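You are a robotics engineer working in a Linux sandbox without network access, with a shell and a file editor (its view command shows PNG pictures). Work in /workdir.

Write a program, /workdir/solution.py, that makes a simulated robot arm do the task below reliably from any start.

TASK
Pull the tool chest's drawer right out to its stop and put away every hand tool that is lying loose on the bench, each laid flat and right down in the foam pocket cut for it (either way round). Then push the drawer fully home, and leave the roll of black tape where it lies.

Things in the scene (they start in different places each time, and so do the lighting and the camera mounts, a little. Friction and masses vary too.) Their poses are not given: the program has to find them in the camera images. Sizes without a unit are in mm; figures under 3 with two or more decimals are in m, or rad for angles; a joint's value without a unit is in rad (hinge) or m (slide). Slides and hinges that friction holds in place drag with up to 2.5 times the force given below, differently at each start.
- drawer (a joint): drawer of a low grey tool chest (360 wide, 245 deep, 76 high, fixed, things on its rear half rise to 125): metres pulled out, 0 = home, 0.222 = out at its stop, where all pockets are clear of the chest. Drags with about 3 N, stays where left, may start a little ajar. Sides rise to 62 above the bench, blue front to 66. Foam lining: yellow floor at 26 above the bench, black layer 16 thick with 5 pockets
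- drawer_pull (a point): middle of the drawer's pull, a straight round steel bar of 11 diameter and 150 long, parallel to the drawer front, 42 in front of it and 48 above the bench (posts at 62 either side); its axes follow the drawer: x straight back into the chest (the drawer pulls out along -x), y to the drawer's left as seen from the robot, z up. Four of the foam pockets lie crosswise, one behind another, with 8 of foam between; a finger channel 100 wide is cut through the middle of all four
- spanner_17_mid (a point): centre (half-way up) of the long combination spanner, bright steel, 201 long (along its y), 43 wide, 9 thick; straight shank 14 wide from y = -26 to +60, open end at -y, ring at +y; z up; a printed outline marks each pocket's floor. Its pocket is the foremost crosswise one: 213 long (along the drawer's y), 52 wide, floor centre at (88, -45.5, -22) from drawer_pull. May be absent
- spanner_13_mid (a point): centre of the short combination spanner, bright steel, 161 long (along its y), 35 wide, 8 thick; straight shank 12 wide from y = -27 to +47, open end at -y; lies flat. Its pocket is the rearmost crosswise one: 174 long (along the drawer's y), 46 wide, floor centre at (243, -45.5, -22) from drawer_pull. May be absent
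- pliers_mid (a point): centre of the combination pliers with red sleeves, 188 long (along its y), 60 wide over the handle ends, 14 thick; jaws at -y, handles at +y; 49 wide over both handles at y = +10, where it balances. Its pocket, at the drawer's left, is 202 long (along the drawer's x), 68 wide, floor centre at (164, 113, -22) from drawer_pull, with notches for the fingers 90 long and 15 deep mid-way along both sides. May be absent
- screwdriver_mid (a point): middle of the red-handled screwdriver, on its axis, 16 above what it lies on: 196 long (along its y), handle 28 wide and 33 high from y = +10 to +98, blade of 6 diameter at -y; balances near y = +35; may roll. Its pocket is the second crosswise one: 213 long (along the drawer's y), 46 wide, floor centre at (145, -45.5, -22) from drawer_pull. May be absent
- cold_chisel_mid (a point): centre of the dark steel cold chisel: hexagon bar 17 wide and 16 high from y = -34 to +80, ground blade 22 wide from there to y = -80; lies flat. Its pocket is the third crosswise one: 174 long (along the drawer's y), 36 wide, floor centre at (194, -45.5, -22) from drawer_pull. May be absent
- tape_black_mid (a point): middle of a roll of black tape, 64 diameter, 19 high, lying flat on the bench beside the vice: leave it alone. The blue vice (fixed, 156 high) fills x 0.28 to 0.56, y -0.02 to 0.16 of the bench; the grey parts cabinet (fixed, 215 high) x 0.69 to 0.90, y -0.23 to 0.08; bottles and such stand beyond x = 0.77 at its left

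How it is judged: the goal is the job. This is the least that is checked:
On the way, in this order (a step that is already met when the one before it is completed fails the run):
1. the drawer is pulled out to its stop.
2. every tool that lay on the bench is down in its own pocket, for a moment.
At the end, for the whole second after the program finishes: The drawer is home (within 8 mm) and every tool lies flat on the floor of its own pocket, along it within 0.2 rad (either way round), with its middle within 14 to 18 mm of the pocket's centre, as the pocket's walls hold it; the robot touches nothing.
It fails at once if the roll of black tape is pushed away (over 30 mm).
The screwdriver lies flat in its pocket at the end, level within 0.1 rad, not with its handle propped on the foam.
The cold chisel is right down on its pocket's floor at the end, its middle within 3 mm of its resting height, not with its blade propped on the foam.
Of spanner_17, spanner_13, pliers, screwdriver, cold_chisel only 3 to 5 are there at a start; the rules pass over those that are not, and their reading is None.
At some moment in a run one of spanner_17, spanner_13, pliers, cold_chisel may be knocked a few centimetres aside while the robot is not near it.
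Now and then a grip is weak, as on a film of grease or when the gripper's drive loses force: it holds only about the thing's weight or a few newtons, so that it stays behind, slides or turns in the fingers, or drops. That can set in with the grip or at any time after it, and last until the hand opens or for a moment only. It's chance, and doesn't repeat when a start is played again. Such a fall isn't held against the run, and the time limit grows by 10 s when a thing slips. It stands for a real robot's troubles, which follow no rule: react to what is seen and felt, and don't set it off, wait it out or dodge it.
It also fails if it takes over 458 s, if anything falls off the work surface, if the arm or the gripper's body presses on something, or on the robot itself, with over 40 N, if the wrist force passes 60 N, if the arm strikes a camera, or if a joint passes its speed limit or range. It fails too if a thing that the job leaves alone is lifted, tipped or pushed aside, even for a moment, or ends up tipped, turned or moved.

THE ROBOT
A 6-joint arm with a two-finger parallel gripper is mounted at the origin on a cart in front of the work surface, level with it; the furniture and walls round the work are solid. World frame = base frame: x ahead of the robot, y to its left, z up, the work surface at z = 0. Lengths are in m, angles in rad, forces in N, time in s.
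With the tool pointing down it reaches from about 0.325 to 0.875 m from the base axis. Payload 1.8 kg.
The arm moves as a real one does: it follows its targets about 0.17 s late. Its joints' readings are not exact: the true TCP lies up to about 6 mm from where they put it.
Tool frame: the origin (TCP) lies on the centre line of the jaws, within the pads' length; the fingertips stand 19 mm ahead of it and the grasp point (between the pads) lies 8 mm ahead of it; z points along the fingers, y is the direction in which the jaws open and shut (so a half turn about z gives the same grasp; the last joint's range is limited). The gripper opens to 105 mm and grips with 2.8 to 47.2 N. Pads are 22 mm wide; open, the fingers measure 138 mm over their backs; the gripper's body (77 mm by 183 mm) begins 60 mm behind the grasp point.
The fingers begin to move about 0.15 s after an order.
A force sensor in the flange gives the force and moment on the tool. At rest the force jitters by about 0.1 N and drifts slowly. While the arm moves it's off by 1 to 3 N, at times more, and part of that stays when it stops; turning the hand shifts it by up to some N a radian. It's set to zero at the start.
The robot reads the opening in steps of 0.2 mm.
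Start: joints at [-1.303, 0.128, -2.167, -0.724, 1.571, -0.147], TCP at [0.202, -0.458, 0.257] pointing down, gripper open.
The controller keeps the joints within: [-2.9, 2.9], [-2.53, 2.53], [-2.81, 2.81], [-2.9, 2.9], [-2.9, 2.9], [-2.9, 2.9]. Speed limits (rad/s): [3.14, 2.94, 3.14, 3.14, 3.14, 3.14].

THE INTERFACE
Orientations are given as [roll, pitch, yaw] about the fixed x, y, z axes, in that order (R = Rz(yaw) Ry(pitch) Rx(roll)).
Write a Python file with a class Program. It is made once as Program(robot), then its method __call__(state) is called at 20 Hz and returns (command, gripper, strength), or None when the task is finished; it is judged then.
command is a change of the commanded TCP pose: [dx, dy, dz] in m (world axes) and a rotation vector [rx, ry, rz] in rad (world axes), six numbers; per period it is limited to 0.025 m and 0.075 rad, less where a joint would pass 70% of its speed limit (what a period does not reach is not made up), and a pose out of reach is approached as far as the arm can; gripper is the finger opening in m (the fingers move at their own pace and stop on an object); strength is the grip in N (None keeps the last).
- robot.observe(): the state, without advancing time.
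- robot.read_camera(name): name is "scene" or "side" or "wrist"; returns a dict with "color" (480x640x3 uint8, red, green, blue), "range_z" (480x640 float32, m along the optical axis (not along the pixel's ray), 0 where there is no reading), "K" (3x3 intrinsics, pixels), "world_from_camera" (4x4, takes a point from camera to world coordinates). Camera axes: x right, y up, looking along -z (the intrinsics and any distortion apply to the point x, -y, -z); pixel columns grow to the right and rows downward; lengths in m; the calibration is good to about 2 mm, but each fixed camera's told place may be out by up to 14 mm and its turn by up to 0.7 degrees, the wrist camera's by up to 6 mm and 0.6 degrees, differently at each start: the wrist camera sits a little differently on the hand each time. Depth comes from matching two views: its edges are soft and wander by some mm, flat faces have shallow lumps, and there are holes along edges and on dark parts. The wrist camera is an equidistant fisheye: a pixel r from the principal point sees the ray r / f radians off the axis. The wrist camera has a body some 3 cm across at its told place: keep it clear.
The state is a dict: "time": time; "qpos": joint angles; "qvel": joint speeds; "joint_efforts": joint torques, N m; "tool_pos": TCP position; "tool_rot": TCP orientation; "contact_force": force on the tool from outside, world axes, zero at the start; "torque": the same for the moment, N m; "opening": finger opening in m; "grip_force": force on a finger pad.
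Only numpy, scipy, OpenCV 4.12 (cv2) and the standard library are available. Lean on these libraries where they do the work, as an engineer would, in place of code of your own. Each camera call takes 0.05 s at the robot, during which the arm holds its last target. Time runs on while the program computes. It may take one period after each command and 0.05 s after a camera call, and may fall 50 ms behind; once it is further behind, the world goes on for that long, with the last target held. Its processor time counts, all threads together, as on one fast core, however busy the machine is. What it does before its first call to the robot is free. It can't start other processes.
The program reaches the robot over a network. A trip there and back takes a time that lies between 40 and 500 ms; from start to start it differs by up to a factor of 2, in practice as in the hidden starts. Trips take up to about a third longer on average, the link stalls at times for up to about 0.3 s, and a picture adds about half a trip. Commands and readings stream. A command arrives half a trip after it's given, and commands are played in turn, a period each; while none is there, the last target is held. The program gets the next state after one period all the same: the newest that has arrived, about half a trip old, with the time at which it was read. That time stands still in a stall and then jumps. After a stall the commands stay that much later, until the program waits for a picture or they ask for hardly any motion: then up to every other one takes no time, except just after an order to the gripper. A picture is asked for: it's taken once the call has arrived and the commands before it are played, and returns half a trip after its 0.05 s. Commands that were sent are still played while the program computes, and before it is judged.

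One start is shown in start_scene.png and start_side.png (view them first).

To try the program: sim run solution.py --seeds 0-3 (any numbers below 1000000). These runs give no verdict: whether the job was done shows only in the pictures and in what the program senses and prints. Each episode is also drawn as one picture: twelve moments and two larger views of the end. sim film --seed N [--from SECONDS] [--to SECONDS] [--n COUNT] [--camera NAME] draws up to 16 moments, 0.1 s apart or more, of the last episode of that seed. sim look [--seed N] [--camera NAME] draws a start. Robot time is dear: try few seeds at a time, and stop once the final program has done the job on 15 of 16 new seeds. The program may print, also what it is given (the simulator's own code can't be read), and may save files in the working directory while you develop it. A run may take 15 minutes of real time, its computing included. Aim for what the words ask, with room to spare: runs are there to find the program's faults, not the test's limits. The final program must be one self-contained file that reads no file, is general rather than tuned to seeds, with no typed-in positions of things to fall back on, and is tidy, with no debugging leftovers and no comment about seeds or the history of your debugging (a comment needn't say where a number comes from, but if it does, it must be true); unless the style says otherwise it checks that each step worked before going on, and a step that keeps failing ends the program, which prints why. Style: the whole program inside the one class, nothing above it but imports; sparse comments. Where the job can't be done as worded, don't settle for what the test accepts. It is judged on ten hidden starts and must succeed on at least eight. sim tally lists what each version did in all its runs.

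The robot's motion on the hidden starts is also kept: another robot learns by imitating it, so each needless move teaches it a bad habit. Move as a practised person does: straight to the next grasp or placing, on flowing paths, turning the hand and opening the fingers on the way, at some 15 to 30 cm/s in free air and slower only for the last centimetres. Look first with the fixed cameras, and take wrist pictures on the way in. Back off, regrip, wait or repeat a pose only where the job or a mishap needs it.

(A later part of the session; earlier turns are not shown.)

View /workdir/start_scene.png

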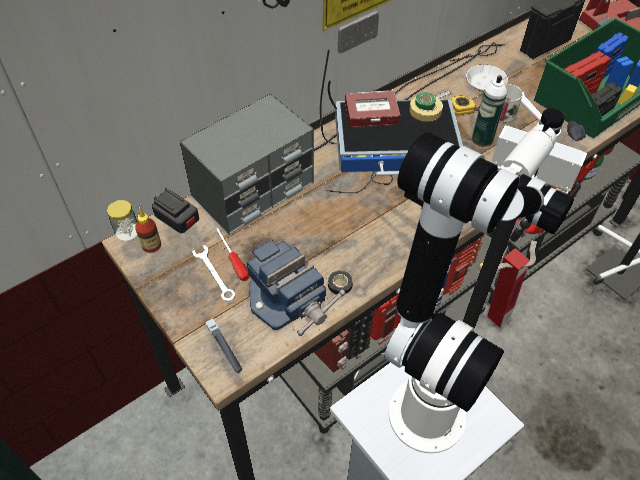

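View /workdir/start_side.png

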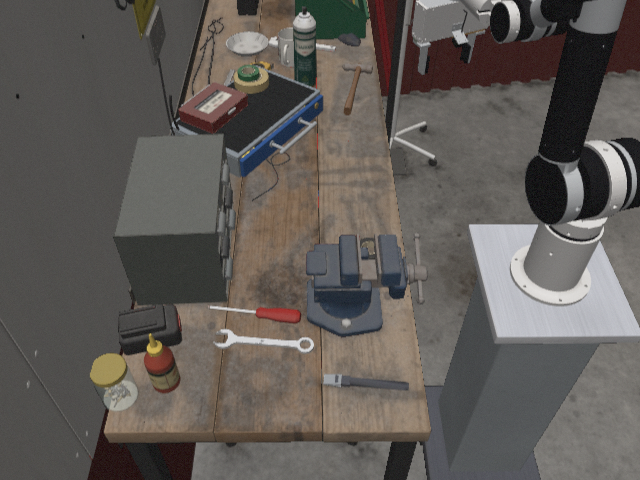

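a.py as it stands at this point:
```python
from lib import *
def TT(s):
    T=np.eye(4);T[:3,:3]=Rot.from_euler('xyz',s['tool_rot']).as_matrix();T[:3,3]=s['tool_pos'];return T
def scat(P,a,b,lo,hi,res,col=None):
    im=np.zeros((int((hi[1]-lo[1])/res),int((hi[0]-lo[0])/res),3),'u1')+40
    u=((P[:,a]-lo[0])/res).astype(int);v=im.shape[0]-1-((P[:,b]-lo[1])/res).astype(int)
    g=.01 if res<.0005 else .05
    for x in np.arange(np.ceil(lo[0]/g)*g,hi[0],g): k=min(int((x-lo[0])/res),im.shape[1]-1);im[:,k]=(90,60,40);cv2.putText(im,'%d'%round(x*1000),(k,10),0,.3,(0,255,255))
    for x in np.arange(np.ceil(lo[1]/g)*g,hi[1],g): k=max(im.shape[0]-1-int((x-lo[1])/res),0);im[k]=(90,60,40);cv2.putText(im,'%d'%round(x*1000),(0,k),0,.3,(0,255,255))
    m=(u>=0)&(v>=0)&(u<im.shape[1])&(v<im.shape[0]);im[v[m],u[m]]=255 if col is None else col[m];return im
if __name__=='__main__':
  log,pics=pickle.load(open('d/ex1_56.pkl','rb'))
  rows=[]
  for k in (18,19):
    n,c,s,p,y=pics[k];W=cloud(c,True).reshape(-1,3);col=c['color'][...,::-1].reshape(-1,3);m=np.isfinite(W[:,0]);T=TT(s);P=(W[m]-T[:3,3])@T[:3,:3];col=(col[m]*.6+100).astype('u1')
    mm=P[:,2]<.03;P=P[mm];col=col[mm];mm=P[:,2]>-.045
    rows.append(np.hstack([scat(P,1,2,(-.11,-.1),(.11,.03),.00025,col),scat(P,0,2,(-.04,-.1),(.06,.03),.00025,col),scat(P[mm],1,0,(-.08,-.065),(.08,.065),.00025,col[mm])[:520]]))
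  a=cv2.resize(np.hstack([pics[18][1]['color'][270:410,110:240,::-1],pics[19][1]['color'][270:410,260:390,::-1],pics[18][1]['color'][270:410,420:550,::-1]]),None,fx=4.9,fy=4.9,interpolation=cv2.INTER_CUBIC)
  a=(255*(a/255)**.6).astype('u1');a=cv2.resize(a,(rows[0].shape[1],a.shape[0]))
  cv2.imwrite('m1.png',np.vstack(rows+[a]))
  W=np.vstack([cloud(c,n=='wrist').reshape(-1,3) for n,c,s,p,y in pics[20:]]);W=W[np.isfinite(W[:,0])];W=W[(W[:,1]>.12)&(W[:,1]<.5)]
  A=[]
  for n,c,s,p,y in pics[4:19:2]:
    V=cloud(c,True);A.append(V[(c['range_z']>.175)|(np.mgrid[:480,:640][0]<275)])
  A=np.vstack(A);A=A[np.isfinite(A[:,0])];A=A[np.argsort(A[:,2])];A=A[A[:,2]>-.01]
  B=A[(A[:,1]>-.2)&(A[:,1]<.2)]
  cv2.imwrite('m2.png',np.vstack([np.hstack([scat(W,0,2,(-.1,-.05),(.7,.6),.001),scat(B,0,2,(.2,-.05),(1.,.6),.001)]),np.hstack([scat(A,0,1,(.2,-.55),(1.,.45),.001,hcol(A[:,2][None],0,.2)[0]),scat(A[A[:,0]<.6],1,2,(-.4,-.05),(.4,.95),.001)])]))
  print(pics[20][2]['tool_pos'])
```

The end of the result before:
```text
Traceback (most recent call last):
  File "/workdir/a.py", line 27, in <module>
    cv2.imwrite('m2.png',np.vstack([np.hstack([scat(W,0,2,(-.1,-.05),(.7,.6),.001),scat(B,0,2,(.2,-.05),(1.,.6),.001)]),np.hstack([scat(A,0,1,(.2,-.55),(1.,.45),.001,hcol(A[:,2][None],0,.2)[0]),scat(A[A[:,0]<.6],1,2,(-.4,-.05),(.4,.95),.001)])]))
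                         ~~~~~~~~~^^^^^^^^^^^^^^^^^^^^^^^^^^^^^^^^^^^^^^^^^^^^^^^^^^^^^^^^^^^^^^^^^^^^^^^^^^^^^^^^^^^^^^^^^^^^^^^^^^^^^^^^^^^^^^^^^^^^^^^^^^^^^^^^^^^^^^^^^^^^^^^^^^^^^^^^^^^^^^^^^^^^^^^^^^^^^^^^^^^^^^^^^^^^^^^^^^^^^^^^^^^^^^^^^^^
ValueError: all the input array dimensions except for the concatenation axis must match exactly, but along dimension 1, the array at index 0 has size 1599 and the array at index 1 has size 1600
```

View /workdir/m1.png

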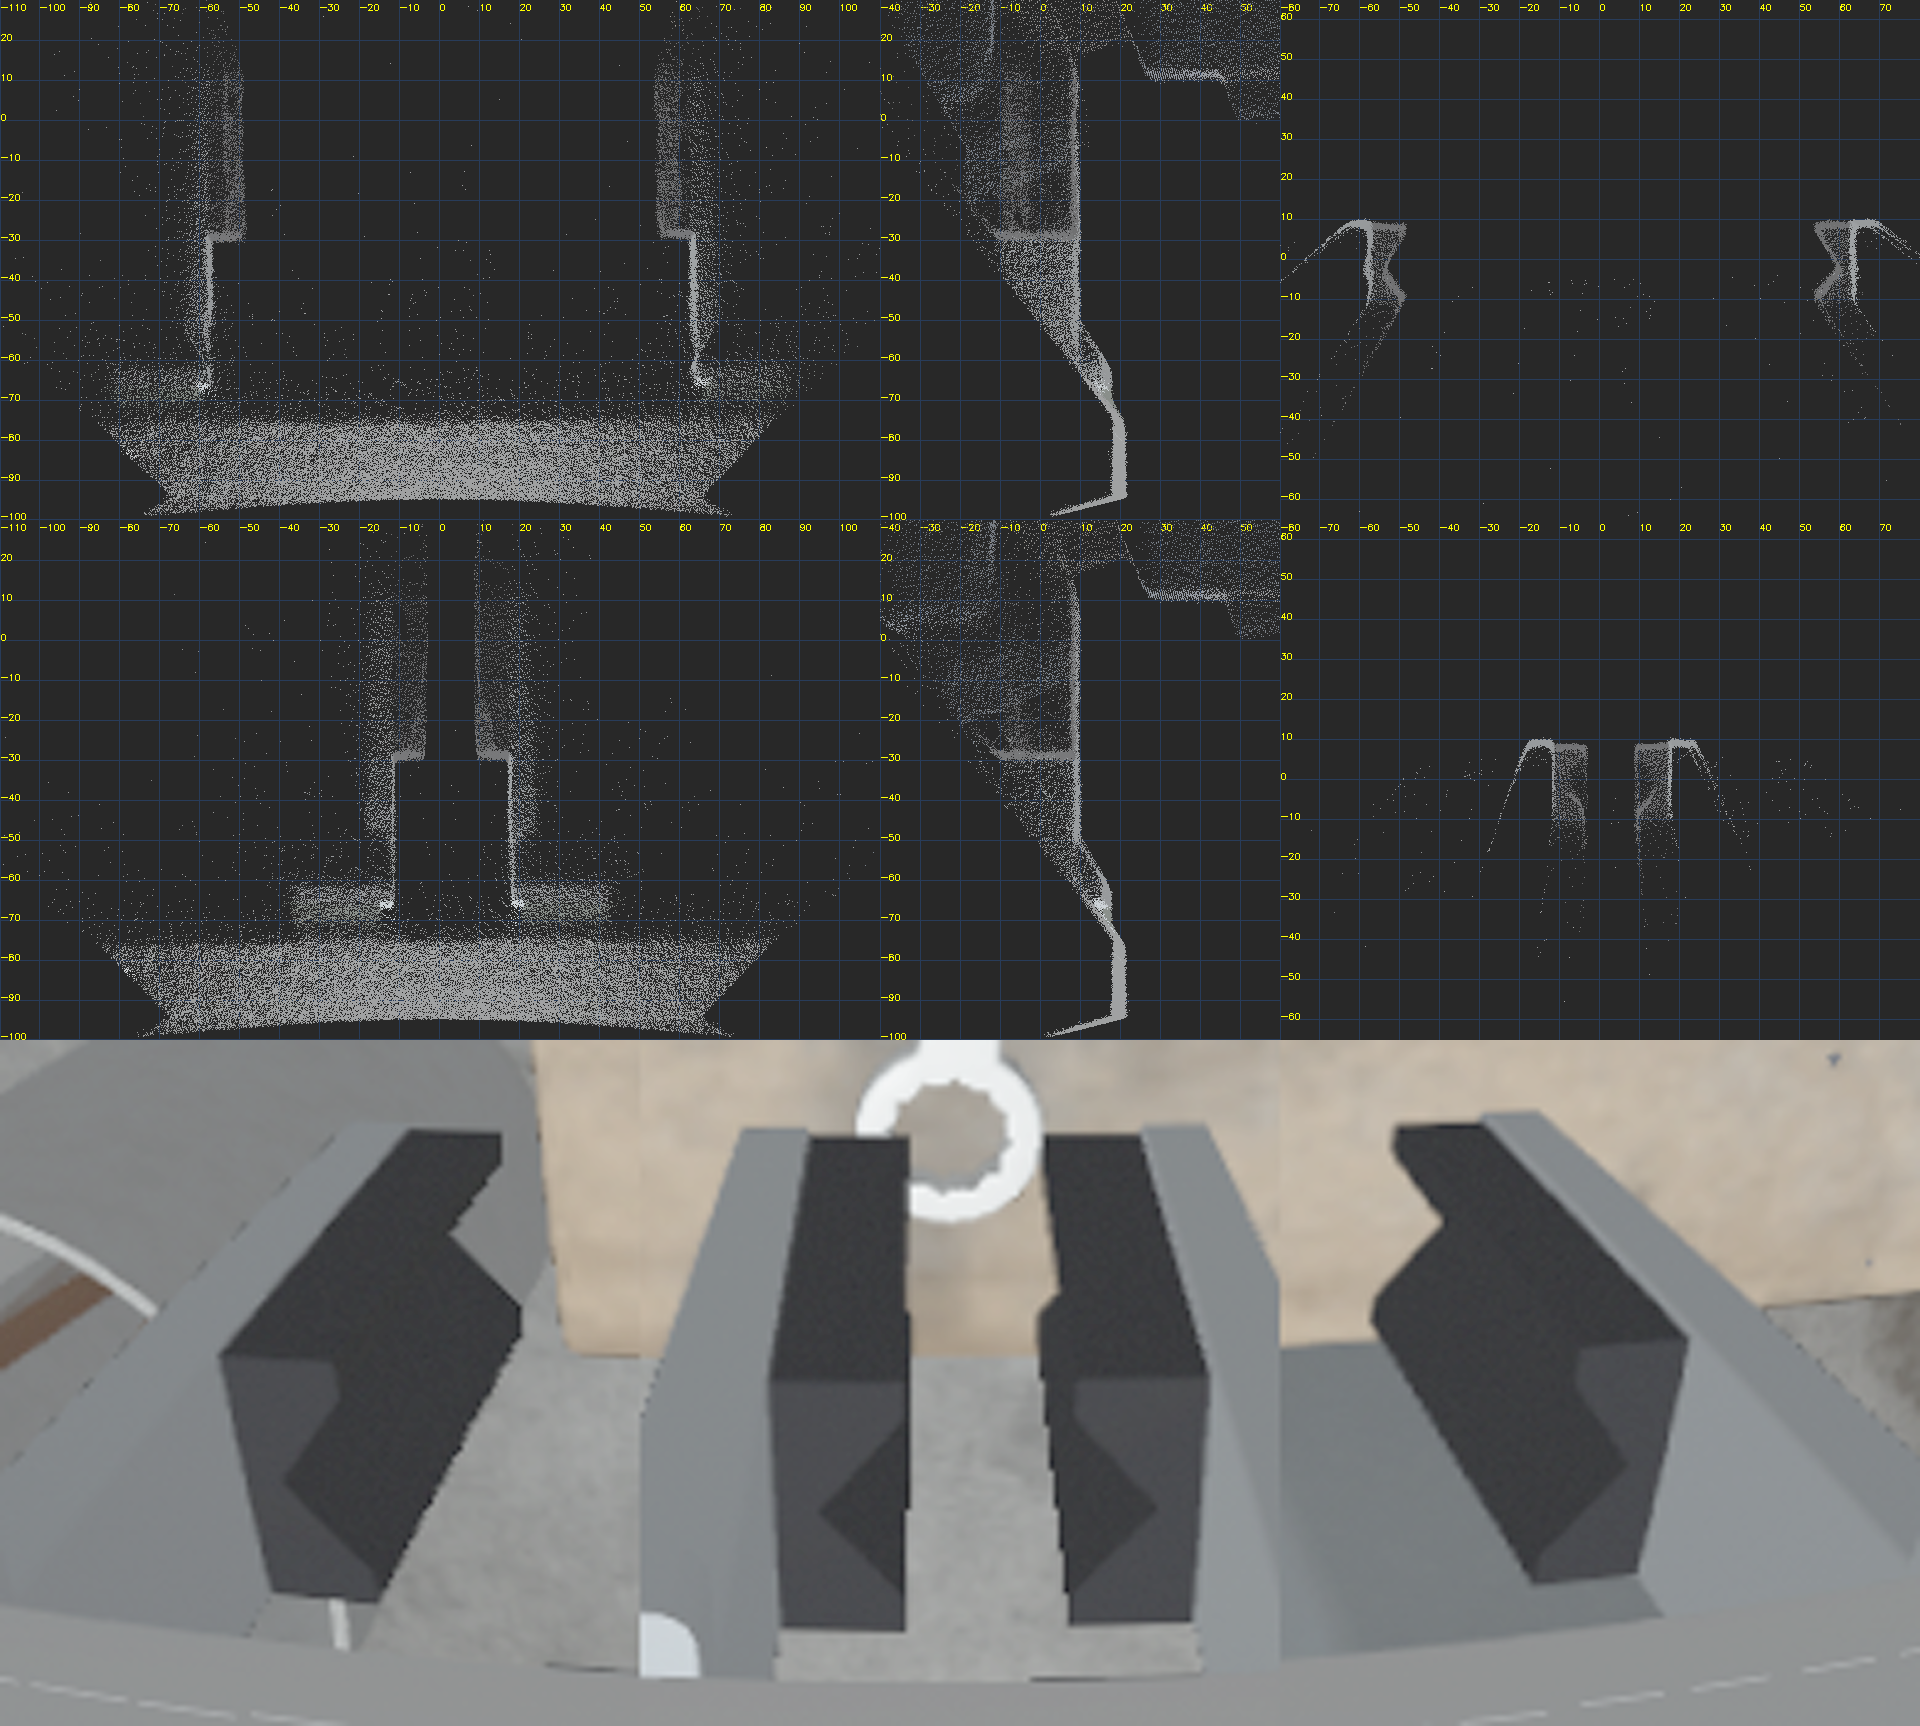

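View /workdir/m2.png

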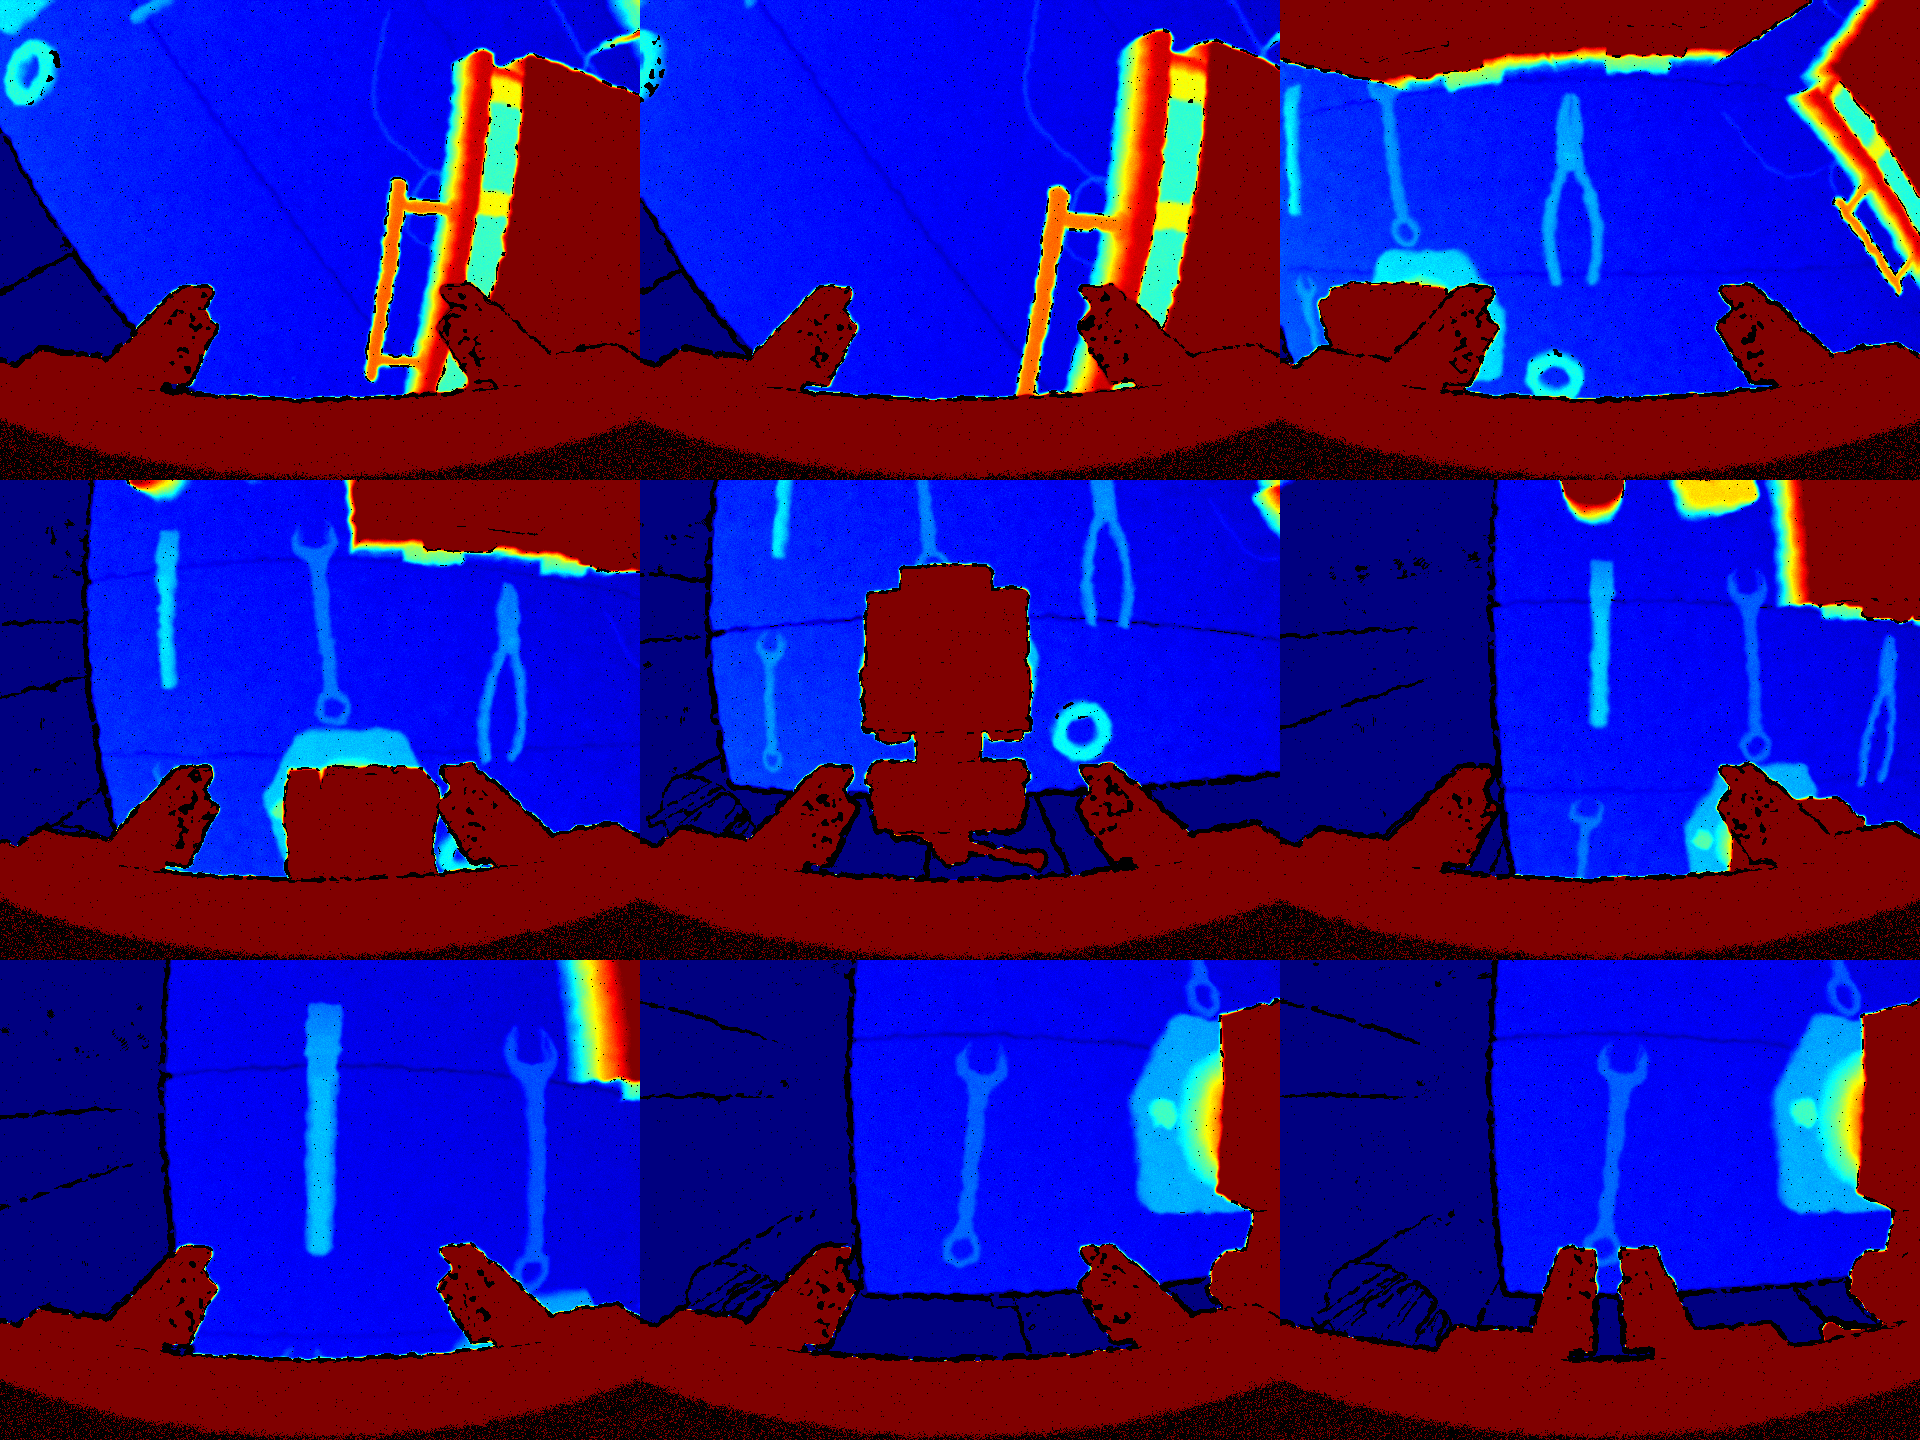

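```bash
cd /workdir; sed -i 's/im=np.zeros((int((hi\[1\]-lo\[1\])\/res),int((hi\[0\]-lo\[0\])\/res),3)/im=np.zeros((round((hi[1]-lo[1])\/res),round((hi[0]-lo[0])\/res),3)/' a.py; python3 a.py; cp a.py viz.py
```

View /workdir/m2.png

```text
[0.3798 0.28   0.1209]
```

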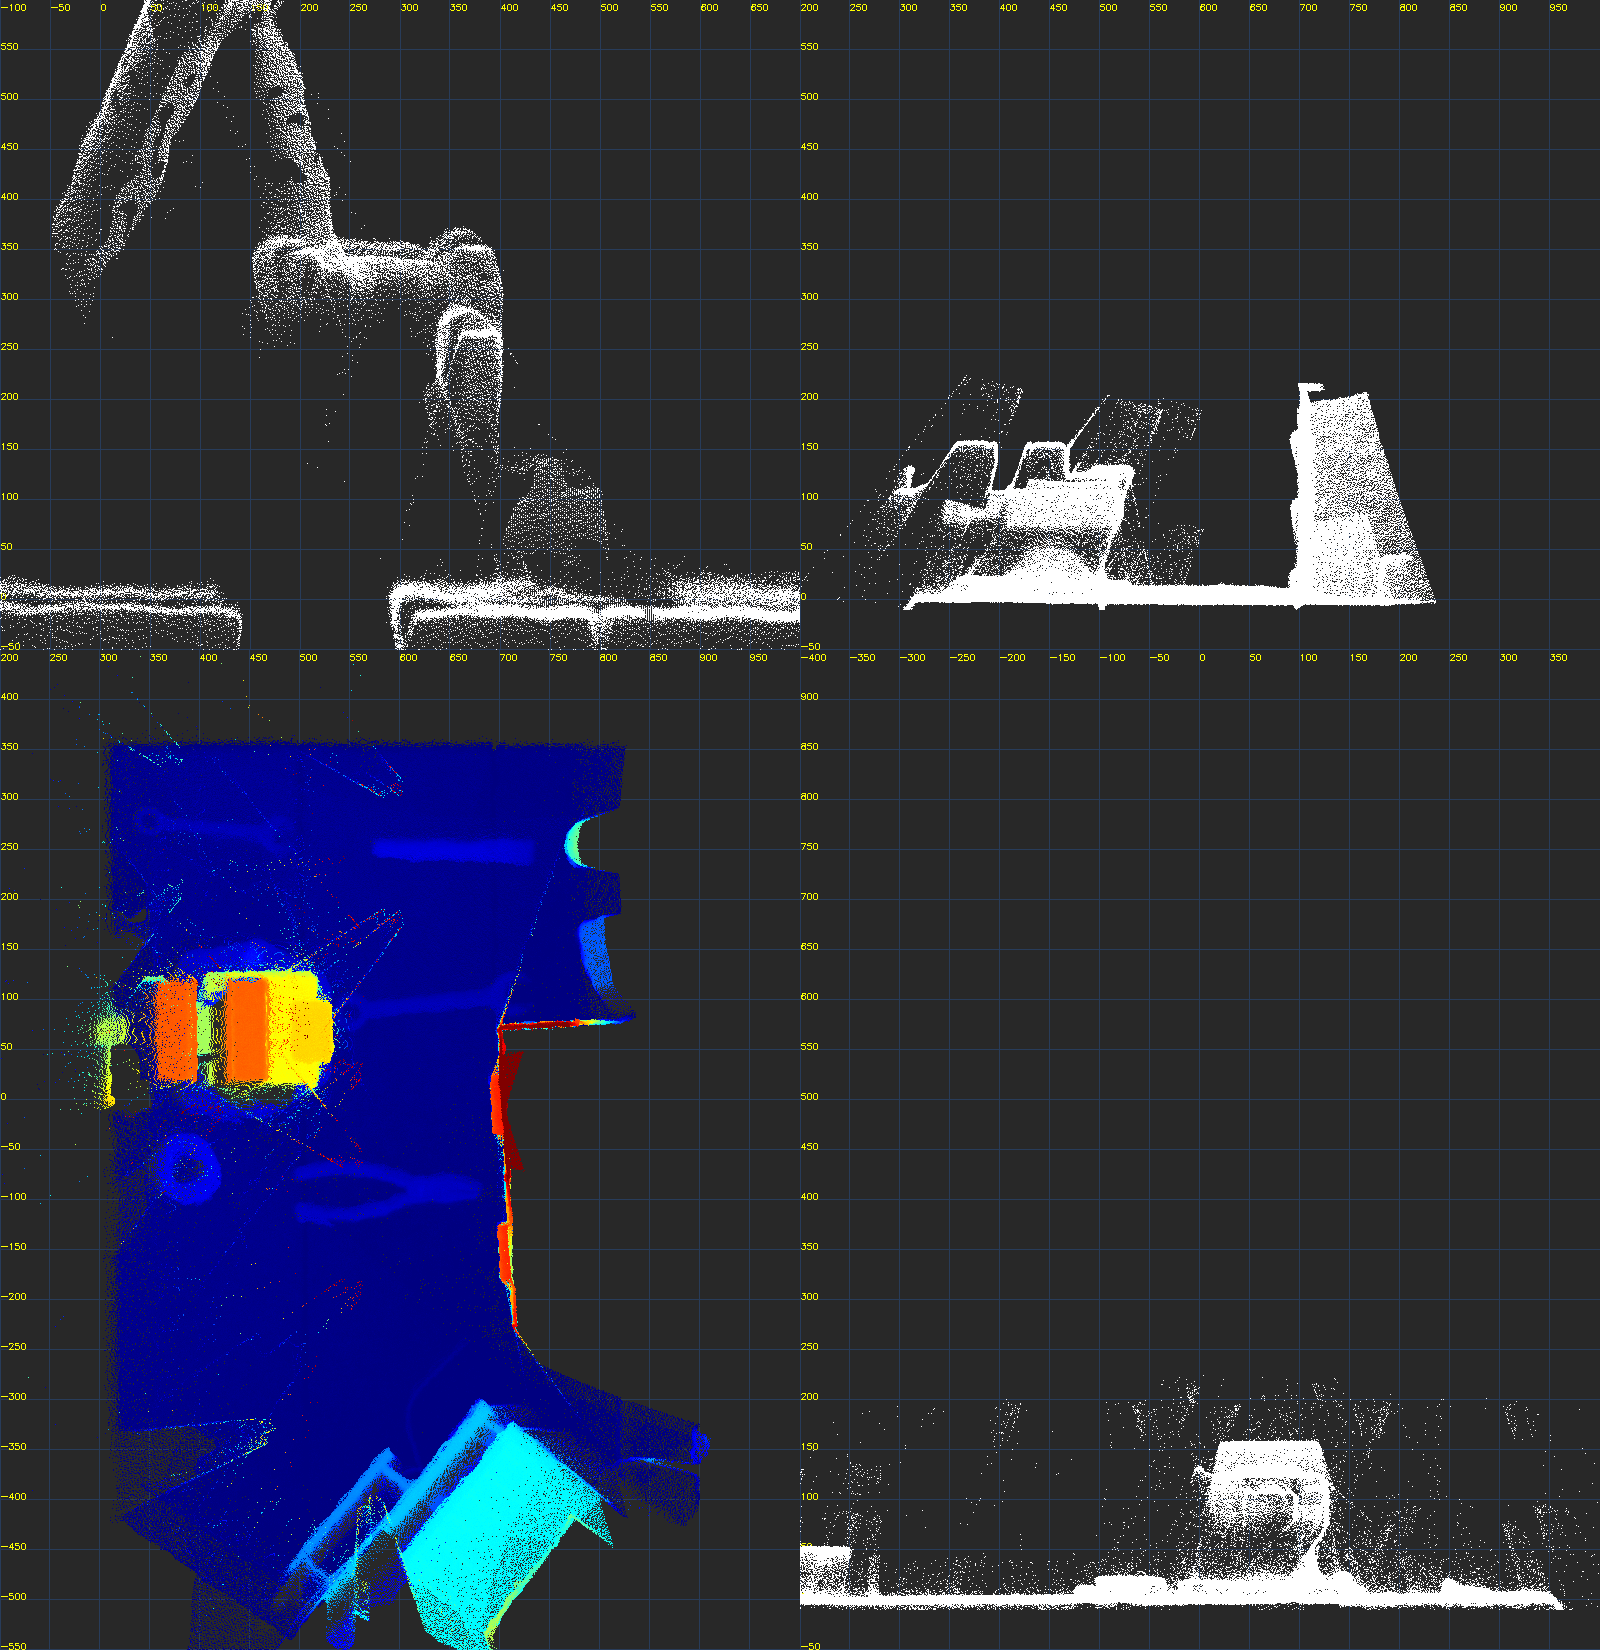

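```bash
cd /workdir; cat > a.py <<'E'
from viz import *
def meas(c,s):
    W=cloud(c,True).reshape(-1,3);col=c['color'].reshape(-1,3);m=np.isfinite(W[:,0]);T=TT(s);P=(W[m]-T[:3,3])@T[:3,:3];col=col[m]
    P=P[P[:,2]<.03]*1000;h=s['opening']*500
    t=np.zeros(3)
    for it in range(8):
        Q=P-t;x,y,z=Q.T;g=max(7-it*1.5,1.5);r=[]
        for sg in (1,-1):
            a=sg*y-h
            r.append([np.median(x[(abs(x-11)<g)&(a>2)&(a<7)&(z>-24)&(z<8)])-11,
             sg*(np.median(a[(abs(a-8.5)<g)&(x>-3)&(x<8)&(z>-52)&(z<-34)])-8.5),
             np.median(z[(abs(z+29)<g)&(a>3)&(a<7.5)&(abs(x)<9)])+29])
        r=np.array(r);t+=r.mean(0)
    return t,r[0]-r[1]
for i in range(8):
    d=pickle.load(open(f'd/start_{i}.pkl','rb'));print(i,*meas(d['wrist'],d['state']))
for f in ('56','704'):
  log,pics=pickle.load(open(f'd/ex1_{f}.pkl','rb'))
  for n,c,s,p,y in pics[2:19:2]+pics[19:20]:
    W=cloud(c,True)[:270].reshape(-1,3);W=W[abs(W[:,2])<.012];t,dd=meas(c,s)
    A=np.c_[W[:,:2]-s['tool_pos'][:2],np.ones(len(W))];m=np.ones(len(W),bool)
    for g in (.004,.002,.0015,.0015): k=np.linalg.lstsq(A[m],W[m,2],rcond=None)[0];m=abs(A@k-W[:,2])<g
    print(f,t,dd,k*1000,(A@k-W[:,2])[m].std()*1000)
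E
python3 a.py
```

```text
0 [0.4889 0.9342 0.2219] [-0.1758  0.3467  0.5526]
1 [-4.3656  1.3845  4.2077] [-0.8903  0.3244 -0.5223]
2 [-2.3176 -3.1884  2.026 ] [0.2973 0.498  0.144 ]
3 [-2.7329  2.9316  0.0988] [ 0.1749 -0.7881  0.7511]
4 [-0.415   2.8954 -0.9801] [0.3777 1.2234 0.2271]
5 [3.8093 2.2417 6.0276] [-0.3873  0.9019 -0.1988]
6 [1.1039 0.8332 7.2683] [ 0.7214 -0.5144  0.0543]
7 [-0.5465 -0.9777  2.2228] [ 0.8221  1.0977 -0.3284]
56 [-2.7165  2.9505  0.0831] [ 0.1675 -0.7882  0.7497] [6.6686 9.9947 1.8114] 0.7143790497980844
56 [-2.53    2.9247  0.0601] [ 0.1607 -0.7301  0.7466] [-9.5507  7.4984  0.1532] 0.6782253302329557
56 [-2.5423  3.0148  0.0399] [ 0.1058 -0.7376  0.6588] [-9.5877  7.4866 -0.3387] 0.6570675160409756
56 [-2.6594  2.8547  0.1839] [ 0.0191 -0.6821  0.7399] [-6.2457 10.8746  1.1191] 0.6992430044127584
56 [-2.4998  3.5157  0.091 ] [ 0.3966 -0.8631  0.6701] [-7.135   9.041   1.1228] 0.6955371542662782
56 [-2.4913  2.8166  0.0804] [ 0.4702 -0.711   0.6718] [-6.8969  9.4806  2.224 ] 0.7068439874673769
56 [-2.5824  2.9304 -0.18  ] [ 0.345  -1.0195  0.6464] [-7.3621  7.6251  0.5972] 0.6984840048460821
56 [-2.5183  2.8367  0.0479] [ 0.1814 -0.6963  0.7145] [-7.3719  7.7755 -0.5771] 0.6468505424711786
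56 [-2.5204  2.8971  0.1354] [ 0.42   -0.868   0.6371] [-7.5061  6.5929  0.8246] 0.6617834973737502
56 [-2.677   2.8682  0.2199] [0.1219 0.0925 0.0581] [-7.5115  6.2994  0.8279] 0.6586297936692732
704 [-2.321  -3.2058  2.0208] [0.2981 0.498  0.1439] [ 0.7128  8.419  -2.7081] 0.7125090031975659
704 [-2.5301 -3.2229  1.1795] [0.1163 0.6797 0.1424] [-5.1079  3.412  -3.5261] 0.6765989188860456
704 [-2.3301 -3.3487  2.0639] [0.0886 0.4647 0.178 ] [-5.1163  3.2228 -3.5272] 0.6596629212423711
704 [-2.2949 -3.2571  2.0218] [0.3718 0.47   0.2033] [-7.0446  4.8352 -3.1336] 0.700147537775641
704 [-2.13   -2.3803  2.0084] [-0.0078  0.3883  0.2611] [-8.1878  3.1234 -3.0971] 0.7008860243475904
704 [-2.3992 -3.239   2.0835] [0.4437 0.2983 0.1684] [-7.3071  3.4786 -2.1973] 0.7110803737843188
704 [-2.4153 -3.3872  1.4249] [0.4721 0.2901 0.1949] [-8.2195  1.7121 -3.622 ] 0.6966885264421291
704 [-2.414  -3.2931  2.0244] [0.2363 0.5309 0.2365] [-8.2034  1.6423 -3.6754] 0.6498091922576691
704 [-2.331  -3.2286  2.0125] [0.264  0.3745 0.1679] [-8.0644  0.0935 -2.4598] 0.658547346068775
704 [-2.3797 -3.1267  2.0013] [ 0.1014  0.5374 -0.0629] [-8.0015  0.211  -2.4591] 0.6621646004985946
```

```bash
cd /workdir; cat > a.py <<'E'
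from viz import *
rows=[]
for f in ('56','704'):
  log,pics=pickle.load(open(f'd/ex1_{f}.pkl','rb'))
  r=[]
  for k,z,x0,y0 in ((8,.010,.46,-.15),(10,.006,.51,.04),(16,.008,.53,.16),(18,.006,.29,.21)):
    n,c,s,p,y=pics[k]
    W=cloud(c,True)
    for img in (None,hcol(W[...,2],-.005,.03)):
      im=ortho(c,z,x0,x0+.26,y0,y0+.1199,.0005,True,img)[:520,:240].copy()
      im[::20,::4]=255;im[::4,::20]=255
      r.append(im)
  rows.append(np.hstack(r))
cv2.imwrite('m1.png',np.vstack(rows))
E
python3 a.py
```

View /workdir/m1.png

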